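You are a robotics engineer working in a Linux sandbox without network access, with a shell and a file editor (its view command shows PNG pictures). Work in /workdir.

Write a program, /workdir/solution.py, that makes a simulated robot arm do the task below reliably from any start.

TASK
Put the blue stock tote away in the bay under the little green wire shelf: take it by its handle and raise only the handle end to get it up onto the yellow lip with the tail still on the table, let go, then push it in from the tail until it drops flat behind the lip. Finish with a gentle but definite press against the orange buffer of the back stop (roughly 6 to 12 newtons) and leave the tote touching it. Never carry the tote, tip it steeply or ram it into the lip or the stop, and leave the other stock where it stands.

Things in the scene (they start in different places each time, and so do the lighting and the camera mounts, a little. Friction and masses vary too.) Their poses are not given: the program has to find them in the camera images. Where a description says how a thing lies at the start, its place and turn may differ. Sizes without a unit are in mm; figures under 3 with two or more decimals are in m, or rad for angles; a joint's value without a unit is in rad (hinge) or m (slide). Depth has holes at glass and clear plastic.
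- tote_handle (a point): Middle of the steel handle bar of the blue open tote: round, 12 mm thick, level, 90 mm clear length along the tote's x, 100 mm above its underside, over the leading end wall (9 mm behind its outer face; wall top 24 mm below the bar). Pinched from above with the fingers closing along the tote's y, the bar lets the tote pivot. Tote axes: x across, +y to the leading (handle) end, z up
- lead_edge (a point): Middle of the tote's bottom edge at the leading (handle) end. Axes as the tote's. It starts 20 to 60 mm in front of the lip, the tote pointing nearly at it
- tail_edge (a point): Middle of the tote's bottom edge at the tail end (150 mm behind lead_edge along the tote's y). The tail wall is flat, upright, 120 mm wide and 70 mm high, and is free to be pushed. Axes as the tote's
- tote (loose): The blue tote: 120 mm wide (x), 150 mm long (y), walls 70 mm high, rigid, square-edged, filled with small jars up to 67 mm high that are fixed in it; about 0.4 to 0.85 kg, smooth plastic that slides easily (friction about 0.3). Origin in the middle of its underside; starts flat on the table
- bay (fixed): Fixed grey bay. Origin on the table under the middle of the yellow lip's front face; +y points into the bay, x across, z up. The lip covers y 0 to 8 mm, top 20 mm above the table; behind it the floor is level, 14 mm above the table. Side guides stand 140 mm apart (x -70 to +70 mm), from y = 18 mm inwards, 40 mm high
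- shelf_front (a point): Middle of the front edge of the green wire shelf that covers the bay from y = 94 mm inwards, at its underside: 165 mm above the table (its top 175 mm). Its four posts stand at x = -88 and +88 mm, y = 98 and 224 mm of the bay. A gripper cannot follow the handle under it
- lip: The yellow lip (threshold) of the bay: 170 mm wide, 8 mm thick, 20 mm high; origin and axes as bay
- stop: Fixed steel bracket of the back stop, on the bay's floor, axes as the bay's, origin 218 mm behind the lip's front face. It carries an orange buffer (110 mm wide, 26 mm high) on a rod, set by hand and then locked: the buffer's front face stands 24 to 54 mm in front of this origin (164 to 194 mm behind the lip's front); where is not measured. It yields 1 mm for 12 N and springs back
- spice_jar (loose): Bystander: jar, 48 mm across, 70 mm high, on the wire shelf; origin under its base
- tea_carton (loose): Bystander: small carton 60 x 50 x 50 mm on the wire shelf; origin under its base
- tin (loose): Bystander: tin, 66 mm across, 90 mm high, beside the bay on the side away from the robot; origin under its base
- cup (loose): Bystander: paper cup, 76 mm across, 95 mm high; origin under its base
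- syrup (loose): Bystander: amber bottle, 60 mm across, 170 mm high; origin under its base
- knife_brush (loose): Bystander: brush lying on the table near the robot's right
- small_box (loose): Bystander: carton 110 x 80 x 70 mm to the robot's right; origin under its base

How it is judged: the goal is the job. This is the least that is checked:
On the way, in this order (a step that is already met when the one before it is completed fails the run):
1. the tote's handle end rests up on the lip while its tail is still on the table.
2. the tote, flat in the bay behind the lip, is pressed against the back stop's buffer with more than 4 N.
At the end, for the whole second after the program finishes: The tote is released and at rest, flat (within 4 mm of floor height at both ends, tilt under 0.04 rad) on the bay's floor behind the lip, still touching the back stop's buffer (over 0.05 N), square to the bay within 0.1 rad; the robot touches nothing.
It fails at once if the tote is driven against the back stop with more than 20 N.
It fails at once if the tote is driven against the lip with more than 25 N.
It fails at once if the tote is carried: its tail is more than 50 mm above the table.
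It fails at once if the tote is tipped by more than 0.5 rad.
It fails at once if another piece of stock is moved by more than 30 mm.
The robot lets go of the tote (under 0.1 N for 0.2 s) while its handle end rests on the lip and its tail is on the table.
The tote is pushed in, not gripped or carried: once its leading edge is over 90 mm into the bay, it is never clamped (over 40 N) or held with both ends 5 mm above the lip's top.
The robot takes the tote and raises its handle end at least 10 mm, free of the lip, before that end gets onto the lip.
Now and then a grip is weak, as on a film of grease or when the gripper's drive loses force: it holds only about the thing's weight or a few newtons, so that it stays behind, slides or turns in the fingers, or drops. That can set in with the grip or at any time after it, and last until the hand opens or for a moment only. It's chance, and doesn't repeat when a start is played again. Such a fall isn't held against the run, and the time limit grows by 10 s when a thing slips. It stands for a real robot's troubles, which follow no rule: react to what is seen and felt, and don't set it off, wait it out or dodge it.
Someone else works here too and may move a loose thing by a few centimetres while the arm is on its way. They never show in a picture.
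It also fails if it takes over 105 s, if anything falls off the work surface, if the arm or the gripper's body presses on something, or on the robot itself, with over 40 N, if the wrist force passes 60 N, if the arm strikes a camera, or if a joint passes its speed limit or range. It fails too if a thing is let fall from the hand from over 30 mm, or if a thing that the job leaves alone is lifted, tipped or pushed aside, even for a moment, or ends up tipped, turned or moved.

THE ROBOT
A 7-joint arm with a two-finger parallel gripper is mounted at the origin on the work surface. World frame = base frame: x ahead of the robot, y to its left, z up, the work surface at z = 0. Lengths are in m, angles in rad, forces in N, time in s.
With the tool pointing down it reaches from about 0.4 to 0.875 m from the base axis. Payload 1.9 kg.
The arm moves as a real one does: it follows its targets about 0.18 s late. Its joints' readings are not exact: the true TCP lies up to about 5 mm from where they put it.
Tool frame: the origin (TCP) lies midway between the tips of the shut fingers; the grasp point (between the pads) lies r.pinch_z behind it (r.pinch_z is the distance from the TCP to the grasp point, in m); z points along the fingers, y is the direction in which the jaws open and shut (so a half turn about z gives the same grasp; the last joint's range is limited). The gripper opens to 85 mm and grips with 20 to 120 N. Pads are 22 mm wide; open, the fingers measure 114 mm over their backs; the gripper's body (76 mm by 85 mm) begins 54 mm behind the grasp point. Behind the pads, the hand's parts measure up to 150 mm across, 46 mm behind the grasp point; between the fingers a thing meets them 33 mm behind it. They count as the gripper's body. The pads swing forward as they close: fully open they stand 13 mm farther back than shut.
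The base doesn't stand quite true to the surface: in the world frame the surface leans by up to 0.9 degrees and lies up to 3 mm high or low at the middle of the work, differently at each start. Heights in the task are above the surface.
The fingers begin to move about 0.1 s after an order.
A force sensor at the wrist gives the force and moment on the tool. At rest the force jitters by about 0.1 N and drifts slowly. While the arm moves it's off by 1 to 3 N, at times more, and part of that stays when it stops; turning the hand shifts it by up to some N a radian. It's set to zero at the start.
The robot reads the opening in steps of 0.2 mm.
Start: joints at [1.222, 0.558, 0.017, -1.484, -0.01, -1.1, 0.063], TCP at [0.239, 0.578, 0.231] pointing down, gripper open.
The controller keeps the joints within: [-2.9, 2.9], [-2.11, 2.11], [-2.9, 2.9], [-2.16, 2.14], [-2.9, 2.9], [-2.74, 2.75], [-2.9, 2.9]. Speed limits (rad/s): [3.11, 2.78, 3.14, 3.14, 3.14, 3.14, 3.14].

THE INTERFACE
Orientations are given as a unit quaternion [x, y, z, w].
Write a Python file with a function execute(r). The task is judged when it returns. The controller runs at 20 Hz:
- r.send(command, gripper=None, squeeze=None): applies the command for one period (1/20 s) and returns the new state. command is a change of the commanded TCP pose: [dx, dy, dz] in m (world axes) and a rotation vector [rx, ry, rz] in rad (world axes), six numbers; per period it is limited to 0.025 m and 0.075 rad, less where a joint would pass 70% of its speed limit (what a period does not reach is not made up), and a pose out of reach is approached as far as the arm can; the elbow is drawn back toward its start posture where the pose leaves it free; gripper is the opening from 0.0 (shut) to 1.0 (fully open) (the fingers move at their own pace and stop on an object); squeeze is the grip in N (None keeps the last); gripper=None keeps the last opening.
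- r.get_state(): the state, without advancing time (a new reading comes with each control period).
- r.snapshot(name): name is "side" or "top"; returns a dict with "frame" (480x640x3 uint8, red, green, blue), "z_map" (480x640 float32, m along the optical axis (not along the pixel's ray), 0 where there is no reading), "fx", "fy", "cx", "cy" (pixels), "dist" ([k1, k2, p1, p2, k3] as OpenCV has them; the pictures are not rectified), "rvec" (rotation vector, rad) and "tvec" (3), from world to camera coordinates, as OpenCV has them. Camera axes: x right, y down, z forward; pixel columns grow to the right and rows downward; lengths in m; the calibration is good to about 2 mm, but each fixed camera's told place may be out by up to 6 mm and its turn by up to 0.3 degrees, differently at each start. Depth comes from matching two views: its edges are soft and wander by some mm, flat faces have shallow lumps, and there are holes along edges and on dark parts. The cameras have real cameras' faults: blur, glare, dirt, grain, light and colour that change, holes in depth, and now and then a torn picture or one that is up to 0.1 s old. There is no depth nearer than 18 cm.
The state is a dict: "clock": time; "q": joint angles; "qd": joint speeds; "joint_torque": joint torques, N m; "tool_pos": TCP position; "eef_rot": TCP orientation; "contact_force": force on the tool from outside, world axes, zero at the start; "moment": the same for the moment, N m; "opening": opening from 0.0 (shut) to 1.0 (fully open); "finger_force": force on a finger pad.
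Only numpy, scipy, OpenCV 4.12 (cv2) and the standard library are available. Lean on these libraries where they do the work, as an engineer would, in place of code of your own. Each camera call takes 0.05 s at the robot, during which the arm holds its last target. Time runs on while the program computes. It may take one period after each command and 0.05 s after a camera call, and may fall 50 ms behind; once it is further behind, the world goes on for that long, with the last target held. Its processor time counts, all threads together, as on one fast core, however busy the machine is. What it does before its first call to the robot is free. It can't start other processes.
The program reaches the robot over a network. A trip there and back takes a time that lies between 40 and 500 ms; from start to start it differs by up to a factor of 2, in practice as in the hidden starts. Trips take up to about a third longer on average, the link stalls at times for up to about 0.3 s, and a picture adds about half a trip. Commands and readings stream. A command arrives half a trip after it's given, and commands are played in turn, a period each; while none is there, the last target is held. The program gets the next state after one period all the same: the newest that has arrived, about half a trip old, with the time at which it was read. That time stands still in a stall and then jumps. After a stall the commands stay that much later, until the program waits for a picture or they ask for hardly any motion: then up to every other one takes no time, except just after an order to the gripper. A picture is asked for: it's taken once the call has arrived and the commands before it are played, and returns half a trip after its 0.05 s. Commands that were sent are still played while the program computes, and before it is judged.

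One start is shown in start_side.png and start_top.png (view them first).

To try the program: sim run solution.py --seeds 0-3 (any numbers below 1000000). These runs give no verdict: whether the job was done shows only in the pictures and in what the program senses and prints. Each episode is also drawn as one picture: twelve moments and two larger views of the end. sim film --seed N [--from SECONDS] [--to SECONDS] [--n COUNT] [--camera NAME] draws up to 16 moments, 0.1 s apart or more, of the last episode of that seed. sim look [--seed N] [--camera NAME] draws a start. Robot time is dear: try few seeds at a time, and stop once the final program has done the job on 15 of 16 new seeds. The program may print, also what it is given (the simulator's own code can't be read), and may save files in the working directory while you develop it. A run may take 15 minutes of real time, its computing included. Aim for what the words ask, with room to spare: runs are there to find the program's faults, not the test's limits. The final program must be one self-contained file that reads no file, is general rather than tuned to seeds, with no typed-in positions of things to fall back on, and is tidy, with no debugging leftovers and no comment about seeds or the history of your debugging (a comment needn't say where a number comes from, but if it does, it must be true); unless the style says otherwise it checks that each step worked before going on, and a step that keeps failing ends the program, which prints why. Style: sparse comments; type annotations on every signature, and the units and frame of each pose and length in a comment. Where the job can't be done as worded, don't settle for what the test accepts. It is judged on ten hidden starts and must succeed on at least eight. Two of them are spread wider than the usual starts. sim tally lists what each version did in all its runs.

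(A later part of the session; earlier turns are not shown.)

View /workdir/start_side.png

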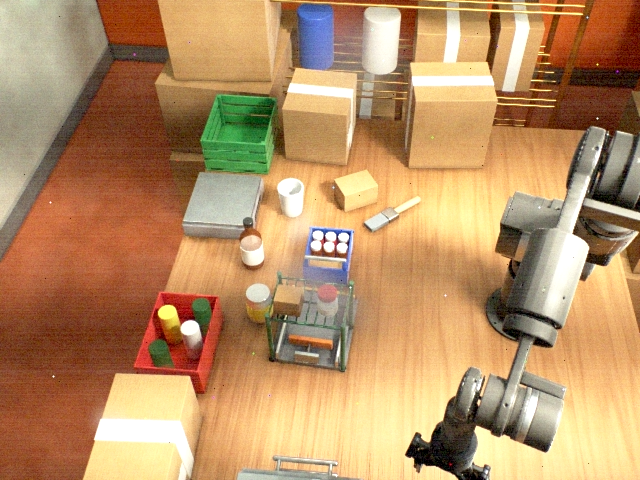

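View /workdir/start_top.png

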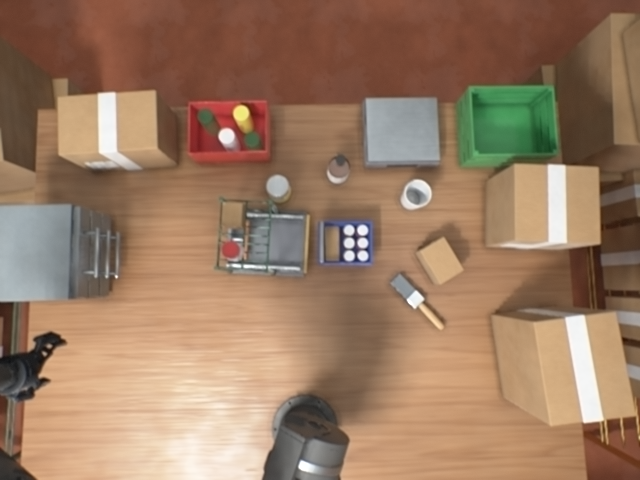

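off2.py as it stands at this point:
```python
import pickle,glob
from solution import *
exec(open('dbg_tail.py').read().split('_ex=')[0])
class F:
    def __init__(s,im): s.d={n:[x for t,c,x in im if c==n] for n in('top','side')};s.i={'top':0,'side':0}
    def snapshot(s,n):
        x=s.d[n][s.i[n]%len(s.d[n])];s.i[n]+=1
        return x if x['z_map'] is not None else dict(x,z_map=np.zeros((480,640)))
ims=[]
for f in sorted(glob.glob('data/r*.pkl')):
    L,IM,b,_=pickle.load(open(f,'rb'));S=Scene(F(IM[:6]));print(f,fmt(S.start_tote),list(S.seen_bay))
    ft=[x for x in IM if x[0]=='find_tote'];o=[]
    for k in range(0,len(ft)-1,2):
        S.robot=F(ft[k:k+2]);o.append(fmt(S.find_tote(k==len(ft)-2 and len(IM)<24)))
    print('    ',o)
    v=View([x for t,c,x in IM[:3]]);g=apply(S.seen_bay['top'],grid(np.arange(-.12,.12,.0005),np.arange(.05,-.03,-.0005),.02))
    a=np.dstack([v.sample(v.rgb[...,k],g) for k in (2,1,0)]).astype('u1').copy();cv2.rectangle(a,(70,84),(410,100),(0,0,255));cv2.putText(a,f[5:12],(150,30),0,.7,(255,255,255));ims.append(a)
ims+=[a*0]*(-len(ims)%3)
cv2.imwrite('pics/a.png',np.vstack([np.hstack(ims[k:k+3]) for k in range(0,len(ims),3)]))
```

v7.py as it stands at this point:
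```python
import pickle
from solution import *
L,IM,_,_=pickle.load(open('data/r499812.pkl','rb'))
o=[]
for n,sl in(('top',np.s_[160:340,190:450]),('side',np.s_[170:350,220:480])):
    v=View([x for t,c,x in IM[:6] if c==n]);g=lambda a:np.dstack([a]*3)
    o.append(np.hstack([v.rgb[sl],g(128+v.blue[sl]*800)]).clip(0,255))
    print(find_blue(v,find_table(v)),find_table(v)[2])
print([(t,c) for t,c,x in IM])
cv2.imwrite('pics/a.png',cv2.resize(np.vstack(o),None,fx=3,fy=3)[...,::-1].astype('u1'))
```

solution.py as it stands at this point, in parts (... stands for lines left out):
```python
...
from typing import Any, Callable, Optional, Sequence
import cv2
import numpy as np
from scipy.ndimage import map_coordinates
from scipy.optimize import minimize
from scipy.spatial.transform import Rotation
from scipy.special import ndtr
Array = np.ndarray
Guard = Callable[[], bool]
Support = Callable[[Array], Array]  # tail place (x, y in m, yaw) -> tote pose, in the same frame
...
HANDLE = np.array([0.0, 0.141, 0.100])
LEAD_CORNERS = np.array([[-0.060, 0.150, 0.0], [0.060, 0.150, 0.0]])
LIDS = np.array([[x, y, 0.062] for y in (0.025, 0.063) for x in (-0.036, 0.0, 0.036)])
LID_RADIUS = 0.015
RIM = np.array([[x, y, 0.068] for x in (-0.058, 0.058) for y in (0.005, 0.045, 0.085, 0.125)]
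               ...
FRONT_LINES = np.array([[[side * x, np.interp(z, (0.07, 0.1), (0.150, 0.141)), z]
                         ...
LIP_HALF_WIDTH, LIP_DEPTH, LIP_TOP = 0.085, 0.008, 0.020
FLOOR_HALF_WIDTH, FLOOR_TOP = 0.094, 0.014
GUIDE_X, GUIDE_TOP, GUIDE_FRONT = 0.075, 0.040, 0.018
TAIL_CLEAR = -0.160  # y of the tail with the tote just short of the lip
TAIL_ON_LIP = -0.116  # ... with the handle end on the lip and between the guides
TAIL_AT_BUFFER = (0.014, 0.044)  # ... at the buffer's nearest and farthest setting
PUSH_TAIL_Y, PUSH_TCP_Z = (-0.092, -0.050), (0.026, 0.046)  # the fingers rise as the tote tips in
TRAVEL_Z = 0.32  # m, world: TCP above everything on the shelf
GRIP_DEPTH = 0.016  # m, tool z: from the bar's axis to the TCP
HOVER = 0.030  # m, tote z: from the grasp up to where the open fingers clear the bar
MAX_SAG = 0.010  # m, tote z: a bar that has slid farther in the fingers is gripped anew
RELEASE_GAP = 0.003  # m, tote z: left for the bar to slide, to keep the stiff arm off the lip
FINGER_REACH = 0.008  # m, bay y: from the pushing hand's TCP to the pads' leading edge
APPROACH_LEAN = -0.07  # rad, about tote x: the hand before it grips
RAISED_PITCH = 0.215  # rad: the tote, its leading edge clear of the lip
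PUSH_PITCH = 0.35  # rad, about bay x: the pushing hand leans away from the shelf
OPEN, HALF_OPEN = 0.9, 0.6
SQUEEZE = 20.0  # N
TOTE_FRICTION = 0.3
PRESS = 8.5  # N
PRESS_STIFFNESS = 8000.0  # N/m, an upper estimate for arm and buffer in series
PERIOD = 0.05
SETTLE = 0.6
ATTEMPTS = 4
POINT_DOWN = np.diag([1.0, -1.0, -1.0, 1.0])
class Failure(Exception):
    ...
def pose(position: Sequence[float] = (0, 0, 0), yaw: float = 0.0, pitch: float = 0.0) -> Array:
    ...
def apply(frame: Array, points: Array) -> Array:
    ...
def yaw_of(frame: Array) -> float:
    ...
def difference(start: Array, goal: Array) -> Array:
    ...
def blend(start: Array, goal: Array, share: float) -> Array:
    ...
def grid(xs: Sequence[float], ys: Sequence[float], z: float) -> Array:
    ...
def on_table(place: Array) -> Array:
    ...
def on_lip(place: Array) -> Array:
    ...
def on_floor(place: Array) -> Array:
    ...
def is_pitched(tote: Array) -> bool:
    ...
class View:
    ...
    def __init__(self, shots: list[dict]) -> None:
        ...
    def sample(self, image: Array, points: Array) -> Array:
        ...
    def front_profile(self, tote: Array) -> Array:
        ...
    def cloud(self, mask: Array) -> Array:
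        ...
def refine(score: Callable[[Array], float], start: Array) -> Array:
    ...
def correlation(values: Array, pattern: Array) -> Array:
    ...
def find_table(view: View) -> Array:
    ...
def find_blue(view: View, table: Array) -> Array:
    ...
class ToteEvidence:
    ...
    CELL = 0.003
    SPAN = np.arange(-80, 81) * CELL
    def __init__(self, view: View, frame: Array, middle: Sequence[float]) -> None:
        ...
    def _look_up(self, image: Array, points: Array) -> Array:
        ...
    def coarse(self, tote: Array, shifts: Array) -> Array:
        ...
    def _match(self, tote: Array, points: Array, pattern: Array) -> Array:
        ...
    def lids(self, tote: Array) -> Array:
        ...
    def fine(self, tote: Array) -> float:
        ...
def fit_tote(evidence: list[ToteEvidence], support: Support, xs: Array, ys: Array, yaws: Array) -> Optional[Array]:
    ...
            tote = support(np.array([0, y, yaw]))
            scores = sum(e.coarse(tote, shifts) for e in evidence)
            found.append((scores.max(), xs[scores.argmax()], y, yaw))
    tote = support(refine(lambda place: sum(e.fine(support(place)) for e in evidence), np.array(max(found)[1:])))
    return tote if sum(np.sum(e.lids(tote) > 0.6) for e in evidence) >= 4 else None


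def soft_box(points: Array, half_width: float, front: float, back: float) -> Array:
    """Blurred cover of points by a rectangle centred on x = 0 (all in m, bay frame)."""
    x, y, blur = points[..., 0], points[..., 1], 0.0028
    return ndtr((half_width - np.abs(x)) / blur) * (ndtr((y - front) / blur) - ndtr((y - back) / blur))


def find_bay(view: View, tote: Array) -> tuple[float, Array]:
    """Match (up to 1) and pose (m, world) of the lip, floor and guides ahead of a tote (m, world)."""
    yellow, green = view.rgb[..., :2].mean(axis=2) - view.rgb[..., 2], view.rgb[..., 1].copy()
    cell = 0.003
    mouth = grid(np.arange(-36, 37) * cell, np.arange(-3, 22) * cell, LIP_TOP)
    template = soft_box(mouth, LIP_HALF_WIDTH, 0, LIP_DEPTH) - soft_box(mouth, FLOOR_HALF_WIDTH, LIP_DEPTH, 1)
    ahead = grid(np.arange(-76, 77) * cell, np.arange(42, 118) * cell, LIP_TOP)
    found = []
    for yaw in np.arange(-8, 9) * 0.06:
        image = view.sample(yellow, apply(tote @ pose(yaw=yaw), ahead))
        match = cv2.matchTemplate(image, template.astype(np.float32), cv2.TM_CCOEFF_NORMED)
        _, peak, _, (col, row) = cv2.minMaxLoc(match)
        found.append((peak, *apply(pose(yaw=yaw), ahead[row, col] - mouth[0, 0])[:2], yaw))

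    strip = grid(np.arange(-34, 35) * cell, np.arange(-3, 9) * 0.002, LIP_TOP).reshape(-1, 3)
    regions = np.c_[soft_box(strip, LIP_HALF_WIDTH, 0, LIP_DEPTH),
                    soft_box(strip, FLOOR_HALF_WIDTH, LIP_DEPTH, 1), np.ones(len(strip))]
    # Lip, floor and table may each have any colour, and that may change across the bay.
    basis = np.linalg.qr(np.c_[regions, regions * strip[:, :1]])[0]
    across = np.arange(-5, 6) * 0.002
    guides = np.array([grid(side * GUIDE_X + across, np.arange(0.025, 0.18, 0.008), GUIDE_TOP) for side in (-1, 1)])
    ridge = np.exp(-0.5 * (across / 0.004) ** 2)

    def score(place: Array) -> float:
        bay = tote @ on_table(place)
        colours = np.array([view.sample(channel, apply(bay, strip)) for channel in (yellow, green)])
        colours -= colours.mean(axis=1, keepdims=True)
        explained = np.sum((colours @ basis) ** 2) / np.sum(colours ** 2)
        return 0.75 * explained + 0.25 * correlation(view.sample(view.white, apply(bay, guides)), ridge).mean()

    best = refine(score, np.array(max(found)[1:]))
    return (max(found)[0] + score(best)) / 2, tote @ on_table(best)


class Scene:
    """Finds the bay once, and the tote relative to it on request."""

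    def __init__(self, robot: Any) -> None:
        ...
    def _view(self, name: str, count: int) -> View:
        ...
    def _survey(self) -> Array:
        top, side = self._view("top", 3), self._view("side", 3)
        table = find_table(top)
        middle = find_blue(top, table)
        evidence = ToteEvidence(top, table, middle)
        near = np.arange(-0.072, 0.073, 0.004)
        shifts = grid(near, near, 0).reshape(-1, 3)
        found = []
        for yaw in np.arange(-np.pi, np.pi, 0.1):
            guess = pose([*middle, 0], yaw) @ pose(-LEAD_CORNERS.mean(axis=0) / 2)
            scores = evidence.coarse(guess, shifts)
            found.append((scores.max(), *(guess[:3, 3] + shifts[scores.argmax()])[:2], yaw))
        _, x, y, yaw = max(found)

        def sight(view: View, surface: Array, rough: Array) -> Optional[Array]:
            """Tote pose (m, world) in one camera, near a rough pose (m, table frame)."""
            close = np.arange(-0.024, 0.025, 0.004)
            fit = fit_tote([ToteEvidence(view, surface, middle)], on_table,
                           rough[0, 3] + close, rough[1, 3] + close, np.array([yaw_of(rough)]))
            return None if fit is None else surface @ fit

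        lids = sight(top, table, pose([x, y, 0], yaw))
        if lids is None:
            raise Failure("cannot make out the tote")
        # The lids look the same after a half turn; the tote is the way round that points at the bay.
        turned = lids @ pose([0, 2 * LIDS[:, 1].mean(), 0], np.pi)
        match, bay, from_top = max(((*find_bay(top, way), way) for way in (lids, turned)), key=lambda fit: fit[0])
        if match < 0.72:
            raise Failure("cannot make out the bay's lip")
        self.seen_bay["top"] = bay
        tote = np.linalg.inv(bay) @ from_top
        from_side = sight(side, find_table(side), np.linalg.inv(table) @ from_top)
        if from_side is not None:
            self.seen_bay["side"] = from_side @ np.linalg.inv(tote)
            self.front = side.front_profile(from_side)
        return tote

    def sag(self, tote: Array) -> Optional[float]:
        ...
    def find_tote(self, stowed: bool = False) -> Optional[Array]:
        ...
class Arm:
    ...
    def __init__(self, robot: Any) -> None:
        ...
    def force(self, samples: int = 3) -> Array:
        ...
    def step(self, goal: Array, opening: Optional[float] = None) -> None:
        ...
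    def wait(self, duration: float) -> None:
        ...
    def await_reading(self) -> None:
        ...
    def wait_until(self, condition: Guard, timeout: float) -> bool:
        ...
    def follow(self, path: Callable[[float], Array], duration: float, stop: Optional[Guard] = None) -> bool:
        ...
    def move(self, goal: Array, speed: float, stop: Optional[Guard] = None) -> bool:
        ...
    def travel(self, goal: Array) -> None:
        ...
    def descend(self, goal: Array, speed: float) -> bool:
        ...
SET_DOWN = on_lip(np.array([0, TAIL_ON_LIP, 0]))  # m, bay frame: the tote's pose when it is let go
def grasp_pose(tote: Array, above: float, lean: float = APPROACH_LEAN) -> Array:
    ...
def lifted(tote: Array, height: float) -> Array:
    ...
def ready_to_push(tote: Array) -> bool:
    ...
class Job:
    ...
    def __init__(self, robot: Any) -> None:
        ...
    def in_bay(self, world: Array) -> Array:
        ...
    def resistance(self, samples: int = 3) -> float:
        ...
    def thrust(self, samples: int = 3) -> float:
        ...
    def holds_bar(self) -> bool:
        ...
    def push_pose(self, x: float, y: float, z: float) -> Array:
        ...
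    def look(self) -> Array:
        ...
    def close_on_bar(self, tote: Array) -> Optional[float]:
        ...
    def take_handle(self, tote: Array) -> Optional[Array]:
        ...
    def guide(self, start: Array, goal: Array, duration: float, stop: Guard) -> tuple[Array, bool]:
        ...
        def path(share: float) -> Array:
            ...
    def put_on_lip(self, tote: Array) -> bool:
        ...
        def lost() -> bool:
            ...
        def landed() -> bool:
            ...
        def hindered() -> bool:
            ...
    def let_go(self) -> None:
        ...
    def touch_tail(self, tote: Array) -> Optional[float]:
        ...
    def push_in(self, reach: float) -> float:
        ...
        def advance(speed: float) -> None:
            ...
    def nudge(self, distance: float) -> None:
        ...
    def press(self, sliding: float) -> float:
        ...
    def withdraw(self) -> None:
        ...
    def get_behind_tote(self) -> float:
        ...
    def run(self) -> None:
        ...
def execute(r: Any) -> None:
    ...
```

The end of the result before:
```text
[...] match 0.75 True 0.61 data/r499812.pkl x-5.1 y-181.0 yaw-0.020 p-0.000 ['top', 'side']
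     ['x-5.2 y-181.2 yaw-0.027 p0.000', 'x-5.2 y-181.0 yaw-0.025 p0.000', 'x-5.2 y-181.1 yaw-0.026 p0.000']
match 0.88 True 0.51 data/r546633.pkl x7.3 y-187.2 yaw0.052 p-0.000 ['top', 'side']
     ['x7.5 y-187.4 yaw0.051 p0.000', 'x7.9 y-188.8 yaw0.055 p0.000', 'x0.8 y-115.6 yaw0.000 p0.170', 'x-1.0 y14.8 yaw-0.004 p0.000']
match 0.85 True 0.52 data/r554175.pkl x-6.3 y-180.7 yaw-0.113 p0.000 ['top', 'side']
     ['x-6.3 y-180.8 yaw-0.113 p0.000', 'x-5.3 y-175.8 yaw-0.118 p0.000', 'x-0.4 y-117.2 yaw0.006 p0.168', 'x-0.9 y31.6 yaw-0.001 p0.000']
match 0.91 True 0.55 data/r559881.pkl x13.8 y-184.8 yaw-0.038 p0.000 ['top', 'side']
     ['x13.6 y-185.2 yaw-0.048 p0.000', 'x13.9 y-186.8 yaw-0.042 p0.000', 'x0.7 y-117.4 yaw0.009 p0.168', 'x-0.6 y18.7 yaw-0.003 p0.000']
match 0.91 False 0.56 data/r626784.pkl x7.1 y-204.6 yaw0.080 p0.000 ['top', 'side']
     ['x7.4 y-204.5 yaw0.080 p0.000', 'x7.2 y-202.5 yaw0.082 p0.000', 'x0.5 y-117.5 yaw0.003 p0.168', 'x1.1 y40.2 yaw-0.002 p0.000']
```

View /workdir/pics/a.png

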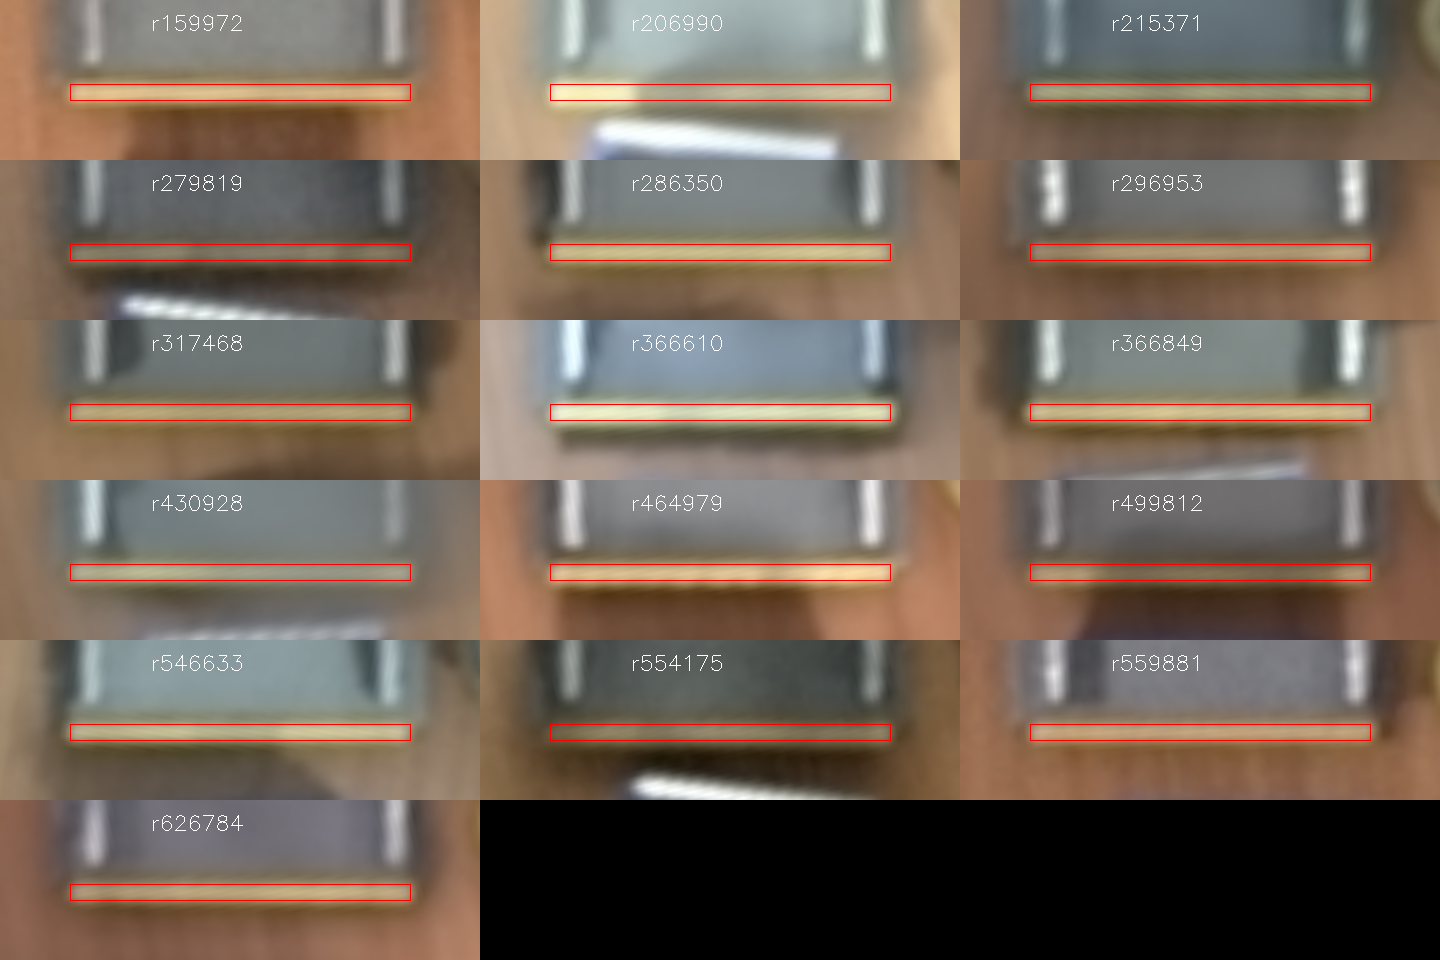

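```bash
cd /workdir; python3 - <<'E'
s=open('solution.py').read()
def rep(a,b):
    global s
    assert s.count(a)==1,a
    s=s.replace(a,b)
def between(a,b,new):
    global s
    i=s.index(a);j=s.index(b,i);s=s[:i]+new+s[j:]
rep("def soft_box(",'''def front_stands(view: View, tote: Array) -> float:
    """Share of the leading half of a tote (m, world) where depth shows something above the table."""
    points = apply(tote, grid(np.linspace(-0.04, 0.04, 12), np.linspace(0.10, 0.125, 5), 0))
    valid = view.sample((view.depth > 0).astype(float), points) > 0.99
    heights = (points @ view.rotation[2] + view.tvec[2] - view.sample(view.depth, points))[valid]  # m, optical axis
    return float(np.mean(heights > 0.025)) if len(heights) else 0.5


def soft_box(''')
between("        # The lids look the same","        self.seen_bay[\"top\"] = bay",'''        # The lids look the same after a half turn; depth and the bay ahead tell the way round.
        ways = (lids, lids @ pose([0, 2 * LIDS[:, 1].mean(), 0], np.pi))
        match, bay, from_top = max(((*find_bay(top, way), way) for way in ways),
                                   key=lambda fit: fit[0] + 0.5 * front_stands(top, fit[2]))
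        print('match',round(match,2),from_top is lids,[round(front_stands(top,w),2) for w in ways],end=' ')#DBG
        if match < 0.6:
            raise Failure("cannot make out the bay's lip")
''')
open('solution.py','w').write(s)
E
python3 off2.py | grep match; sed -i '/#DBG/d' solution.py; cat solution.py dbg_tail.py > dbg.py; sim run dbg.py --seeds 104
```

```text
match 0.88 True [1.0, 0.12] data/r159972.pkl x9.2 y-208.7 yaw0.082 p-0.000 ['top', 'side']
match 0.78 True [1.0, 0.0] data/r206990.pkl x-16.8 y-172.8 yaw-0.094 p0.000 ['top', 'side']
match 0.91 True [1.0, 0.04] data/r215371.pkl x-6.6 y-193.6 yaw-0.018 p-0.000 ['top', 'side']
match 0.82 True [1.0, 0.0] data/r279819.pkl x-20.8 y-171.3 yaw-0.115 p0.000 ['top', 'side']
match 0.91 True [1.0, 0.02] data/r286350.pkl x-0.3 y-203.6 yaw-0.036 p-0.000 ['top', 'side']
match 0.91 True [1.0, 0.02] data/r296953.pkl x5.2 y-188.7 yaw-0.080 p-0.000 ['top', 'side']
match 0.91 True [1.0, 0.04] data/r317468.pkl x-2.0 y-194.7 yaw-0.080 p0.000 ['top', 'side']
match 0.91 True [1.0, 0.0] data/r366610.pkl x2.6 y-191.1 yaw-0.062 p-0.000 ['top', 'side']
match 0.91 True [1.0, 0.0] data/r366849.pkl x-0.4 y-174.3 yaw0.085 p-0.000 ['top', 'side']
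match 0.87 True [1.0, 0.0] data/r430928.pkl x14.0 y-173.3 yaw0.053 p0.000 ['top', 'side']
match 0.88 True [1.0, 0.0] data/r464979.pkl x-9.7 y-200.6 yaw-0.087 p-0.000 ['top', 'side']
match 0.75 True [1.0, 0.05] data/r499812.pkl x-5.1 y-181.0 yaw-0.020 p-0.000 ['top', 'side']
match 0.88 True [1.0, 0.04] data/r546633.pkl x7.3 y-187.2 yaw0.052 p-0.000 ['top', 'side']
match 0.85 True [1.0, 0.0] data/r554175.pkl x-6.3 y-180.7 yaw-0.113 p0.000 ['top', 'side']
match 0.91 True [1.0, 0.05] data/r559881.pkl x13.8 y-184.8 yaw-0.038 p0.000 ['top', 'side']
match 0.91 False [0.09, 1.0] data/r626784.pkl x7.1 y-204.6 yaw0.080 p0.000 ['top', 'side']
seed 104: ran (56.33 s, 1.06 s of it while the program computed)
  peaks (forces smoothed over 0.04 s; joint_speed as a share of its limit): {'wrist_N': 9.96, 'joint_speed': 0.32}
  printed:
      8.4 find_tote   x-4.9 y-181.3 yaw-0.019 p0.000
     13.4 find_tote   x-3.8 y-184.1 yaw-0.011 p0.000
     13.4 take_handle x-3.8 y-184.1 yaw-0.011 p0.019 Fy -1.2 0.2 Fz -3.2 0.6 end [-0.3 -1.  -2.9] op0.129 ff21.6
     15.0 guide       x-3.8 y-169.1 yaw-0.011 p0.213 True Fy -1.3 0.9 Fz -3.2 -1.7 end [-0.9 -0.9 -2.5] op0.129 ff21.8
     15.8 guide       x0.0 y-169.1 yaw-0.000 p0.213 True Fy -1.3 -0.6 Fz -2.4 -1.7 end [-1.4 -1.1 -2.1] op0.129 ff22.0
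     16.4 sag         0.0030
     19.9 guide       x0.0 y-116.0 yaw0.000 p0.213 True Fy -1.8 1.7 Fz -2.6 1.3 end [-0.3 -1.5 -1.7] op0.129 ff21.7
     21.0 guide       x0.0 y-116.0 yaw0.000 p0.191 True Fy -1.5 1.3 Fz -2.3 1.4 end [-1.1  1.3  1.4] op0.129 ff21.9
     22.9 let_go      None Fy -0.8 5.4 Fz -2.8 1.7 end [-0.5 -0.3  0.4] op0.601 ff0.0
     26.2 find_tote   x0.7 y-116.1 yaw0.007 p0.170
     30.5 touch_tail  0.0089 Fy -2.0 0.9 Fz -0.6 1.1 end [ 0.3 -2.   0.1] op0.601 ff1.1
     46.3 push_in     1.4793 Fy -4.2 0.3 Fz -1.7 1.6 end [-1.  -4.2  1.6] op0.601 ff2.1
     49.7 press       7.7880 Fy -9.5 -4.0 Fz -2.0 1.5 end [-3.2 -9.1 -0.9] op0.601 ff4.6
     54.1 withdraw    None Fy -9.3 0.7 Fz -1.9 0.5 end [ 0.  -0.1  0.4] op0.601 ff0.0
     54.9 find_tote   x1.4 y18.8 yaw0.014 p0.000
    Tote stowed, tail seen 19 mm into the bay; buffer pressed with 7.8 N.
    data/r499812.pkl ['top', 'side'] bay x467.3 y-15.9 yaw-0.183 p0.003 corr 0.0033 start x-5.1 y-181.0 yaw-0.020 p-0.000
seed 104 drawn, picture: /workdir/pics/film_41_104.png
1 run
```

```bash
cd /workdir; cat > off3.py <<'E'
import pickle,glob
src=open('solution.py').read().replace("    return (max(found)[0] + score","    c=np.array(max(found)[1:]);print(((c-best)*1e3).round(0),round(score(best),2),end=' ')\n    if FULL: print([round(score(best+[0,d,0]),2) for d in np.arange(-.012,.016,.003)])\n    return (max(found)[0] + score")
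exec(src)
np.set_printoptions(suppress=True)
for f in sorted(glob.glob('data/r*.pkl')):
    L,IM,b,sb=pickle.load(open(f,'rb'))
    v=View([x for t,c,x in IM[:3]]);B=sb['top']
    t=B@fit_tote([ToteEvidence(v,B,(0,-.1))],on_table,np.arange(-.04,.04,.004),np.arange(-.22,-.16,.004),np.arange(-.2,.21,.1))
    print(f,end=' ');FULL=1;find_bay(v,t)
    if '499812' in f or '206990' in f:
        FULL=0
        for k in range(6):
            m,bb=find_bay(View([IM[k%3][2]]),t@pose([*np.random.randn(2)*.002,0],np.random.randn()*.02));print('   ',((np.linalg.inv(B)@bb)[:2,3]*1e3).round(1))
E
python3 off3.py
```

```text
data/r159972.pkl [-1.  1. 23.] 0.82 [np.float64(0.69), np.float64(0.75), np.float64(0.6), np.float64(0.66), np.float64(0.82), np.float64(0.66), np.float64(0.54), np.float64(0.55), np.float64(0.55), np.float64(0.63)]
data/r206990.pkl [ -3.   1. -29.] 0.67 [np.float64(0.52), np.float64(0.56), np.float64(0.52), np.float64(0.59), np.float64(0.67), np.float64(0.61), np.float64(0.56), np.float64(0.56), np.float64(0.56), np.float64(0.58)]
[ -1.   2. -30.] 0.64     [-0.5 -0.1]
[ 3.  2. -7.] 0.77     [-0.3  0.5]
[ -0.   2. -26.] 0.6     [-0.3 -0. ]
[-1.  3. 15.] 0.64     [-0.4 -0.1]
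[ 2.  1. -7.] 0.77     [-0.3  0.4]
[ -0.   1. -26.] 0.6     [-0.5 -0.1]
data/r215371.pkl [ -3.   1. -19.] 0.88 [np.float64(0.74), np.float64(0.84), np.float64(0.66), np.float64(0.7), np.float64(0.88), np.float64(0.69), np.float64(0.51), np.float64(0.52), np.float64(0.51), np.float64(0.6)]
data/r279819.pkl [2. 3. 4.] 0.73 [np.float64(0.72), np.float64(0.72), np.float64(0.55), np.float64(0.61), np.float64(0.73), np.float64(0.61), np.float64(0.53), np.float64(0.52), np.float64(0.51), np.float64(0.54)]
data/r286350.pkl [ 1.  1. 25.] 0.88 [np.float64(0.75), np.float64(0.82), np.float64(0.65), np.float64(0.7), np.float64(0.88), np.float64(0.7), np.float64(0.52), np.float64(0.49), np.float64(0.46), np.float64(0.47)]
data/r296953.pkl [ -0.   0. -19.] 0.9 [np.float64(0.74), np.float64(0.82), np.float64(0.68), np.float64(0.73), np.float64(0.9), np.float64(0.7), np.float64(0.49), np.float64(0.44), np.float64(0.4), np.float64(0.41)]
data/r317468.pkl [ -1.   0. -20.] 0.89 [np.float64(0.74), np.float64(0.81), np.float64(0.61), np.float64(0.7), np.float64(0.89), np.float64(0.73), np.float64(0.59), np.float64(0.56), np.float64(0.51), np.float64(0.5)]
data/r366610.pkl [-0.  1. -2.] 0.88 [np.float64(0.85), np.float64(0.85), np.float64(0.71), np.float64(0.76), np.float64(0.88), np.float64(0.73), np.float64(0.58), np.float64(0.57), np.float64(0.56), np.float64(0.6)]
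data/r366849.pkl [-1.  3. 17.] 0.88 [np.float64(0.71), np.float64(0.84), np.float64(0.68), np.float64(0.72), np.float64(0.88), np.float64(0.7), np.float64(0.49), np.float64(0.44), np.float64(0.41), np.float64(0.43)]
data/r430928.pkl [ 3.  4. -7.] 0.86 [np.float64(0.72), np.float64(0.8), np.float64(0.66), np.float64(0.7), np.float64(0.86), np.float64(0.68), np.float64(0.5), np.float64(0.48), np.float64(0.46), np.float64(0.47)]
data/r464979.pkl [ 2.  1. 33.] 0.83 [np.float64(0.76), np.float64(0.77), np.float64(0.61), np.float64(0.68), np.float64(0.83), np.float64(0.69), np.float64(0.6), np.float64(0.6), np.float64(0.56), np.float64(0.55)]
data/r499812.pkl [ -0.  -6. -13.] 0.6 [np.float64(0.44), np.float64(0.57), np.float64(0.56), np.float64(0.57), np.float64(0.6), np.float64(0.58), np.float64(0.58), np.float64(0.56), np.float64(0.5), np.float64(0.42)]
[ -1.  -0. -22.] 0.58     [-0.   0.1]
[1. 1. 3.] 0.59     [-0.   0.1]
[ -2.  -0. -20.] 0.58     [ 0. -0.]
[ -1.   1. -27.] 0.58     [-0.   0.1]
[ 2.  1. 18.] 0.59     [-0. -0.]
[  2.   1. -13.] 0.58     [-0. -0.]
data/r546633.pkl [-0.  2. -8.] 0.82 [np.float64(0.71), np.float64(0.8), np.float64(0.69), np.float64(0.7), np.float64(0.82), np.float64(0.64), np.float64(0.44), np.float64(0.41), np.float64(0.42), np.float64(0.48)]
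data/r554175.pkl [-2.  2.  8.] 0.8 [np.float64(0.75), np.float64(0.76), np.float64(0.65), np.float64(0.69), np.float64(0.8), np.float64(0.67), np.float64(0.55), np.float64(0.54), np.float64(0.5), np.float64(0.47)]
data/r559881.pkl [ 1.  1. 21.] 0.89 [np.float64(0.71), np.float64(0.81), np.float64(0.69), np.float64(0.74), np.float64(0.89), np.float64(0.73), np.float64(0.55), np.float64(0.5), np.float64(0.48), np.float64(0.49)]
data/r626784.pkl [ 1.  2. 18.] 0.89 [np.float64(0.74), np.float64(0.82), np.float64(0.66), np.float64(0.72), np.float64(0.89), np.float64(0.69), np.float64(0.5), np.float64(0.47), np.float64(0.44), np.float64(0.48)]
```

```bash
cd /workdir; python3 - <<'E'
s=open('solution.py').read()
def rep(a,b):
    global s
    assert s.count(a)==1,a
    s=s.replace(a,b)
rep("    yellow, green = view.rgb[..., :2].mean(axis=2) - view.rgb[..., 2], view.rgb[..., 1].copy()\n",
'''    red, green, blue = np.moveaxis(np.log(view.rgb + 10), 2, 0)
    yellow, brown, bright = (red + green) / 2 - blue, red - green, view.rgb[..., :2].mean(axis=2)
''')
rep("for channel in (yellow, green)","for channel in (yellow, brown)")
rep("may each have any colour,","may each have any hue,")
rep("    ridge = np.exp(-0.5 * (across / 0.004) ** 2)\n\n    def score","    lip = grid(np.arange(-0.08, 0.081, 0.008), LIP_DEPTH / 2 + across, LIP_TOP).swapaxes(0, 1)\n    ridge = np.exp(-0.5 * (across / 0.004) ** 2)\n\n    def score")
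rep("        return 0.75 * explained + 0.25 * correlation(view.sample(view.white, apply(bay, guides)), ridge).mean()\n",
'''        return float(0.55 * explained + 0.2 * correlation(view.sample(bright, apply(bay, lip)), ridge).mean()
                     + 0.25 * correlation(view.sample(view.white, apply(bay, guides)), ridge).mean())
''')
rep("    best = refine(score, np.array(max(found)[1:]))\n    return (max","""    nearby = np.arange(-3, 4) * 0.004
    best = refine(score, max(max(found)[1:] + grid(nearby, nearby, 0).reshape(-1, 3), key=score))
    return (max""")
open('solution.py','w').write(s)
E
sed -i "s/FULL=1;find_bay(v,t)/FULL=1;m,bb=find_bay(v,t);print('      match',round(m,2),((np.linalg.inv(B)@bb)[:2,3]*1e3).round(1),round(yaw_of(np.linalg.inv(B)@bb),3))/" off3.py; python3 off3.py; python3 off2.py | grep pkl
```

```text
data/r159972.pkl [-2. -7. 25.] 0.81 [0.43, 0.58, 0.6, 0.72, 0.81, 0.75, 0.64, 0.56, 0.54, 0.59]
      match 0.85 [-0.2 -0.3] -0.003
data/r206990.pkl [ -3.  -1. -28.] 0.81 [0.11, 0.18, 0.42, 0.71, 0.81, 0.74, 0.63, 0.59, 0.6, 0.61]
      match 0.85 [0.2 1.3] -0.001
[ -1.   1. -20.] 0.81     [0.2 1.3]
[ 1.  1. 21.] 0.82     [0.1 1.2]
[-2.  2. -2.] 0.79     [0.  1.3]
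[ 1. -0. 15.] 0.81     [0.2 1.3]
[-0.  1. -7.] 0.82     [0.1 1.2]
[ -3.   1. -43.] 0.79     [0.1 1.3]
data/r215371.pkl [ -3.  -5. -18.] 0.83 [0.48, 0.61, 0.66, 0.76, 0.83, 0.77, 0.65, 0.58, 0.57, 0.61]
      match 0.85 [-0.1  0.3] -0.001
data/r279819.pkl [-1.  2.  5.] 0.81 [0.18, 0.32, 0.51, 0.74, 0.81, 0.76, 0.63, 0.57, 0.59, 0.61]
      match 0.84 [-0.2  0.4] -0.001
data/r286350.pkl [ -2.   6. -37.] 0.79 [0.49, 0.61, 0.62, 0.72, 0.79, 0.75, 0.66, 0.59, 0.58, 0.61]
      match 0.84 [0.2 0.3] 0.002
data/r296953.pkl [ -2.  -6. -16.] 0.84 [0.49, 0.62, 0.65, 0.77, 0.84, 0.79, 0.68, 0.61, 0.6, 0.64]
      match 0.86 [-0.6  0.5] -0.004
data/r317468.pkl [ -3.  -6. -18.] 0.84 [0.46, 0.62, 0.65, 0.76, 0.84, 0.78, 0.69, 0.62, 0.6, 0.63]
      match 0.86 [-0.2  0.1] -0.002
data/r366610.pkl [ 1.  3. 62.] 0.83 [0.53, 0.62, 0.68, 0.78, 0.83, 0.77, 0.66, 0.6, 0.59, 0.61]
      match 0.86 [-0.5  1.4] -0.004
data/r366849.pkl [-0.  8. 21.] 0.79 [0.42, 0.58, 0.58, 0.72, 0.79, 0.77, 0.68, 0.61, 0.61, 0.63]
      match 0.83 [-0.2  0.9] -0.003
data/r430928.pkl [ 3.  2. -9.] 0.81 [0.3, 0.42, 0.59, 0.75, 0.81, 0.74, 0.63, 0.59, 0.6, 0.62]
      match 0.83 [-0.1  1.2] 0.002
data/r464979.pkl [ 3. -8. 32.] 0.76 [0.51, 0.58, 0.56, 0.69, 0.76, 0.73, 0.66, 0.59, 0.56, 0.59]
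      match 0.82 [-0.1 -0.3] 0.001
data/r499812.pkl [ -1.  -6. -21.] 0.8 [0.48, 0.61, 0.62, 0.73, 0.8, 0.76, 0.64, 0.57, 0.57, 0.63]
      match 0.84 [ 0.  -0.7] 0.0
[-1. -5.  6.] 0.8     [ 0.1 -0.6]
[ -2.  -7. -26.] 0.8     [ 0.  -0.7]
[ -2.  -5. -20.] 0.8     [-0.1 -0.8]
[ -1.  -6. -32.] 0.8     [ 0.1 -0.8]
[ 2. -6. 20.] 0.8     [ 0.  -0.7]
[ -3.  -5. -24.] 0.8     [ 0.  -0.7]
data/r546633.pkl [-0. -6. -5.] 0.79 [0.46, 0.59, 0.61, 0.73, 0.79, 0.73, 0.6, 0.56, 0.6, 0.64]
      match 0.84 [-0.5  1.4] -0.002
data/r554175.pkl [  0. -10.  15.] 0.85 [0.47, 0.57, 0.67, 0.81, 0.85, 0.79, 0.66, 0.6, 0.6, 0.63]
      match 0.87 [-0.9  0.5] -0.008
data/r559881.pkl [-1. -5. 24.] 0.87 [0.45, 0.6, 0.67, 0.8, 0.87, 0.81, 0.68, 0.6, 0.6, 0.62]
      match 0.89 [-0.5  0.3] -0.004
data/r626784.pkl [-0. -7. 17.] 0.82 [0.47, 0.61, 0.63, 0.74, 0.82, 0.77, 0.65, 0.58, 0.57, 0.6]
      match 0.85 [0.  0.3] 0.001
data/r159972.pkl x9.8 y-208.4 yaw0.084 p-0.000 ['top', 'side']
data/r206990.pkl x-16.7 y-174.1 yaw-0.092 p-0.000 ['top', 'side']
data/r215371.pkl x-6.3 y-193.8 yaw-0.017 p0.000 ['top', 'side']
data/r279819.pkl x-20.4 y-171.7 yaw-0.115 p-0.000 ['top', 'side']
data/r286350.pkl x-0.9 y-204.0 yaw-0.037 p0.000 ['top', 'side']
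data/r296953.pkl x6.5 y-189.2 yaw-0.076 p0.000 ['top', 'side']
data/r317468.pkl x-1.4 y-194.8 yaw-0.079 p0.000 ['top', 'side']
data/r366610.pkl x3.8 y-192.5 yaw-0.059 p-0.000 ['top', 'side']
data/r366849.pkl x0.1 y-175.2 yaw0.087 p0.000 ['top', 'side']
data/r430928.pkl x13.8 y-174.4 yaw0.051 p-0.000 ['top', 'side']
data/r464979.pkl x-9.9 y-200.3 yaw-0.088 p-0.000 ['top', 'side']
data/r499812.pkl x-5.3 y-180.4 yaw-0.021 p-0.000 ['top', 'side']
data/r546633.pkl x8.1 y-188.7 yaw0.055 p0.000 ['top', 'side']
data/r554175.pkl x-4.1 y-181.1 yaw-0.105 p0.000 ['top', 'side']
data/r559881.pkl x14.9 y-185.0 yaw-0.035 p-0.000 ['top', 'side']
data/r626784.pkl x7.0 y-204.9 yaw0.080 p-0.000 ['top', 'side']
```

```bash
cd /workdir; sed -i 's/nearby = np.arange(-3, 4) \* 0.004/nearby = np.arange(-4, 5) * 0.004/' solution.py; md5sum solution.py; sim run solution.py --seeds 200-207
```

```text
4a7b55c372d47513565ddbc9a19c7bdd  solution.py
seed 200: ran (65.76 s, 1.04 s of it while the program computed)
  peaks (forces smoothed over 0.04 s; joint_speed as a share of its limit): {'wrist_N': 12.52, 'joint_speed': 0.32}
  printed:
    Tote stowed, tail seen 29 mm into the bay; buffer pressed with 9.4 N.
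seed 201: ran (73.03 s, 1.15 s of it while the program computed)
  peaks (forces smoothed over 0.04 s; joint_speed as a share of its limit): {'wrist_N': 13.42, 'joint_speed': 0.29}
  printed:
    Tote stowed, tail seen 36 mm into the bay; buffer pressed with 9.4 N.
seed 202: ran (56.84 s, 1.02 s of it while the program computed)
  peaks (forces smoothed over 0.04 s; joint_speed as a share of its limit): {'wrist_N': 9.51, 'joint_speed': 0.3}
  printed:
    Tote stowed, tail seen 16 mm into the bay; buffer pressed with 7.5 N.
seed 203: ran (58.64 s, 1.0 s of it while the program computed)
  peaks (forces smoothed over 0.04 s; joint_speed as a share of its limit): {'wrist_N': 12.5, 'joint_speed': 0.32}
  printed:
    Tote stowed, tail seen 22 mm into the bay; buffer pressed with 8.1 N.
seed 204: ran (61.46 s, 0.95 s of it while the program computed)
  peaks (forces smoothed over 0.04 s; joint_speed as a share of its limit): {'wrist_N': 14.27, 'joint_speed': 0.33}
  printed:
    Tote stowed, tail seen 27 mm into the bay; buffer pressed with 7.3 N.
seed 205: ran (61.13 s, 0.95 s of it while the program computed)
  peaks (forces smoothed over 0.04 s; joint_speed as a share of its limit): {'wrist_N': 11.79, 'joint_speed': 0.31}
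  printed:
    Tote stowed, tail seen 24 mm into the bay; buffer pressed with 7.9 N.
seed 206: ran (65.71 s, 1.07 s of it while the program computed)
  peaks (forces smoothed over 0.04 s; joint_speed as a share of its limit): {'wrist_N': 13.02, 'joint_speed': 0.33}
  printed:
    Tote stowed, tail seen 31 mm into the bay; buffer pressed with 8.4 N.
seed 207: ran (71.9 s, 0.94 s of it while the program computed)
  peaks (forces smoothed over 0.04 s; joint_speed as a share of its limit): {'wrist_N': 14.33, 'joint_speed': 0.31}
  printed:
    Tote stowed, tail seen 39 mm into the bay; buffer pressed with 9.3 N.
seed 200 drawn, picture: /workdir/pics/film_49_200.png
seed 201 drawn, picture: /workdir/pics/film_49_201.png
seed 202 drawn, picture: /workdir/pics/film_49_202.png
seed 203 drawn, picture: /workdir/pics/film_49_203.png
seed 204 drawn, picture: /workdir/pics/film_49_204.png
seed 205 drawn, picture: /workdir/pics/film_49_205.png
seed 206 drawn, picture: /workdir/pics/film_49_206.png
seed 207 drawn, picture: /workdir/pics/film_49_207.png
8 run
```

```bash
cd /workdir; sim run solution.py --seeds 208-215; python3 - <<'E'
import cv2,glob,numpy as np
o=[]
for s in range(200,216):
    a=cv2.imread(glob.glob(f'pics/film_*_{s}.png')[0])
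    f=lambda x:cv2.resize(x,(300,240),interpolation=cv2.INTER_CUBIC)
    t=np.hstack([f(a[60:180,85:235]),f(a[510:630,985:1135]),a[770:1010,150:480]]);cv2.putText(t,str(s),(5,20),0,.7,(255,255,255),2);o.append(t)
cv2.imwrite('pics/a.png',np.hstack([np.vstack(o[:8]),np.vstack(o[8:])]))
E
```

View /workdir/pics/a.png

```text
seed 208: ran (71.23 s, 1.12 s of it while the program computed)
  peaks (forces smoothed over 0.04 s; joint_speed as a share of its limit): {'wrist_N': 12.1, 'joint_speed': 0.32}
  printed:
    Tote stowed, tail seen 41 mm into the bay; buffer pressed with 8.8 N.
seed 209: ran (71.66 s, 1.22 s of it while the program computed)
  peaks (forces smoothed over 0.04 s; joint_speed as a share of its limit): {'wrist_N': 10.19, 'joint_speed': 0.33}
  printed:
    Tote stowed, tail seen 43 mm into the bay; buffer pressed with 8.5 N.
seed 210: ran (56.48 s, 0.97 s of it while the program computed)
  peaks (forces smoothed over 0.04 s; joint_speed as a share of its limit): {'wrist_N': 12.35, 'joint_speed': 0.31}
  printed:
    Tote stowed, tail seen 14 mm into the bay; buffer pressed with 8.3 N.
seed 211: ran (52.53 s, 1.04 s of it while the program computed)
  peaks (forces smoothed over 0.04 s; joint_speed as a share of its limit): {'wrist_N': 13.48, 'joint_speed': 0.31}
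  printed:
    Tote stowed, tail seen 14 mm into the bay; buffer pressed with 8.1 N.
seed 212: ran (66.47 s, 0.88 s of it while the program computed)
  peaks (forces smoothed over 0.04 s; joint_speed as a share of its limit): {'wrist_N': 9.89, 'joint_speed': 0.31}
  printed:
    Tote stowed, tail seen 31 mm into the bay; buffer pressed with 8.2 N.
seed 213: ran (8.8 s)
  peaks (forces smoothed over 0.04 s; joint_speed as a share of its limit): {'wrist_N': 0.11, 'joint_speed': 0.0}
  printed:
    Stopped: no blue tote in view.
seed 214: ran (61.82 s, 1.06 s of it while the program computed)
  peaks (forces smoothed over 0.04 s; joint_speed as a share of its limit): {'wrist_N': 12.08, 'joint_speed': 0.29}
  printed:
    Tote stowed, tail seen 21 mm into the bay; buffer pressed with 7.7 N.
seed 215: ran (58.64 s, 1.0 s of it while the program computed)
  peaks (forces smoothed over 0.04 s; joint_speed as a share of its limit): {'wrist_N': 10.34, 'joint_speed': 0.31}
  printed:
    Tote stowed, tail seen 18 mm into the bay; buffer pressed with 8.3 N.
seed 208 drawn, picture: /workdir/pics/film_57_208.png
seed 209 drawn, picture: /workdir/pics/film_57_209.png
seed 210 drawn, picture: /workdir/pics/film_57_210.png
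seed 211 drawn, picture: /workdir/pics/film_57_211.png
seed 212 drawn, picture: /workdir/pics/film_57_212.png
seed 214 drawn, picture: /workdir/pics/film_57_214.png
seed 215 drawn, picture: /workdir/pics/film_57_215.png
8 run
Traceback (most recent call last):
  File "<stdin>", line 4, in <module>
IndexError: list index out of range
```

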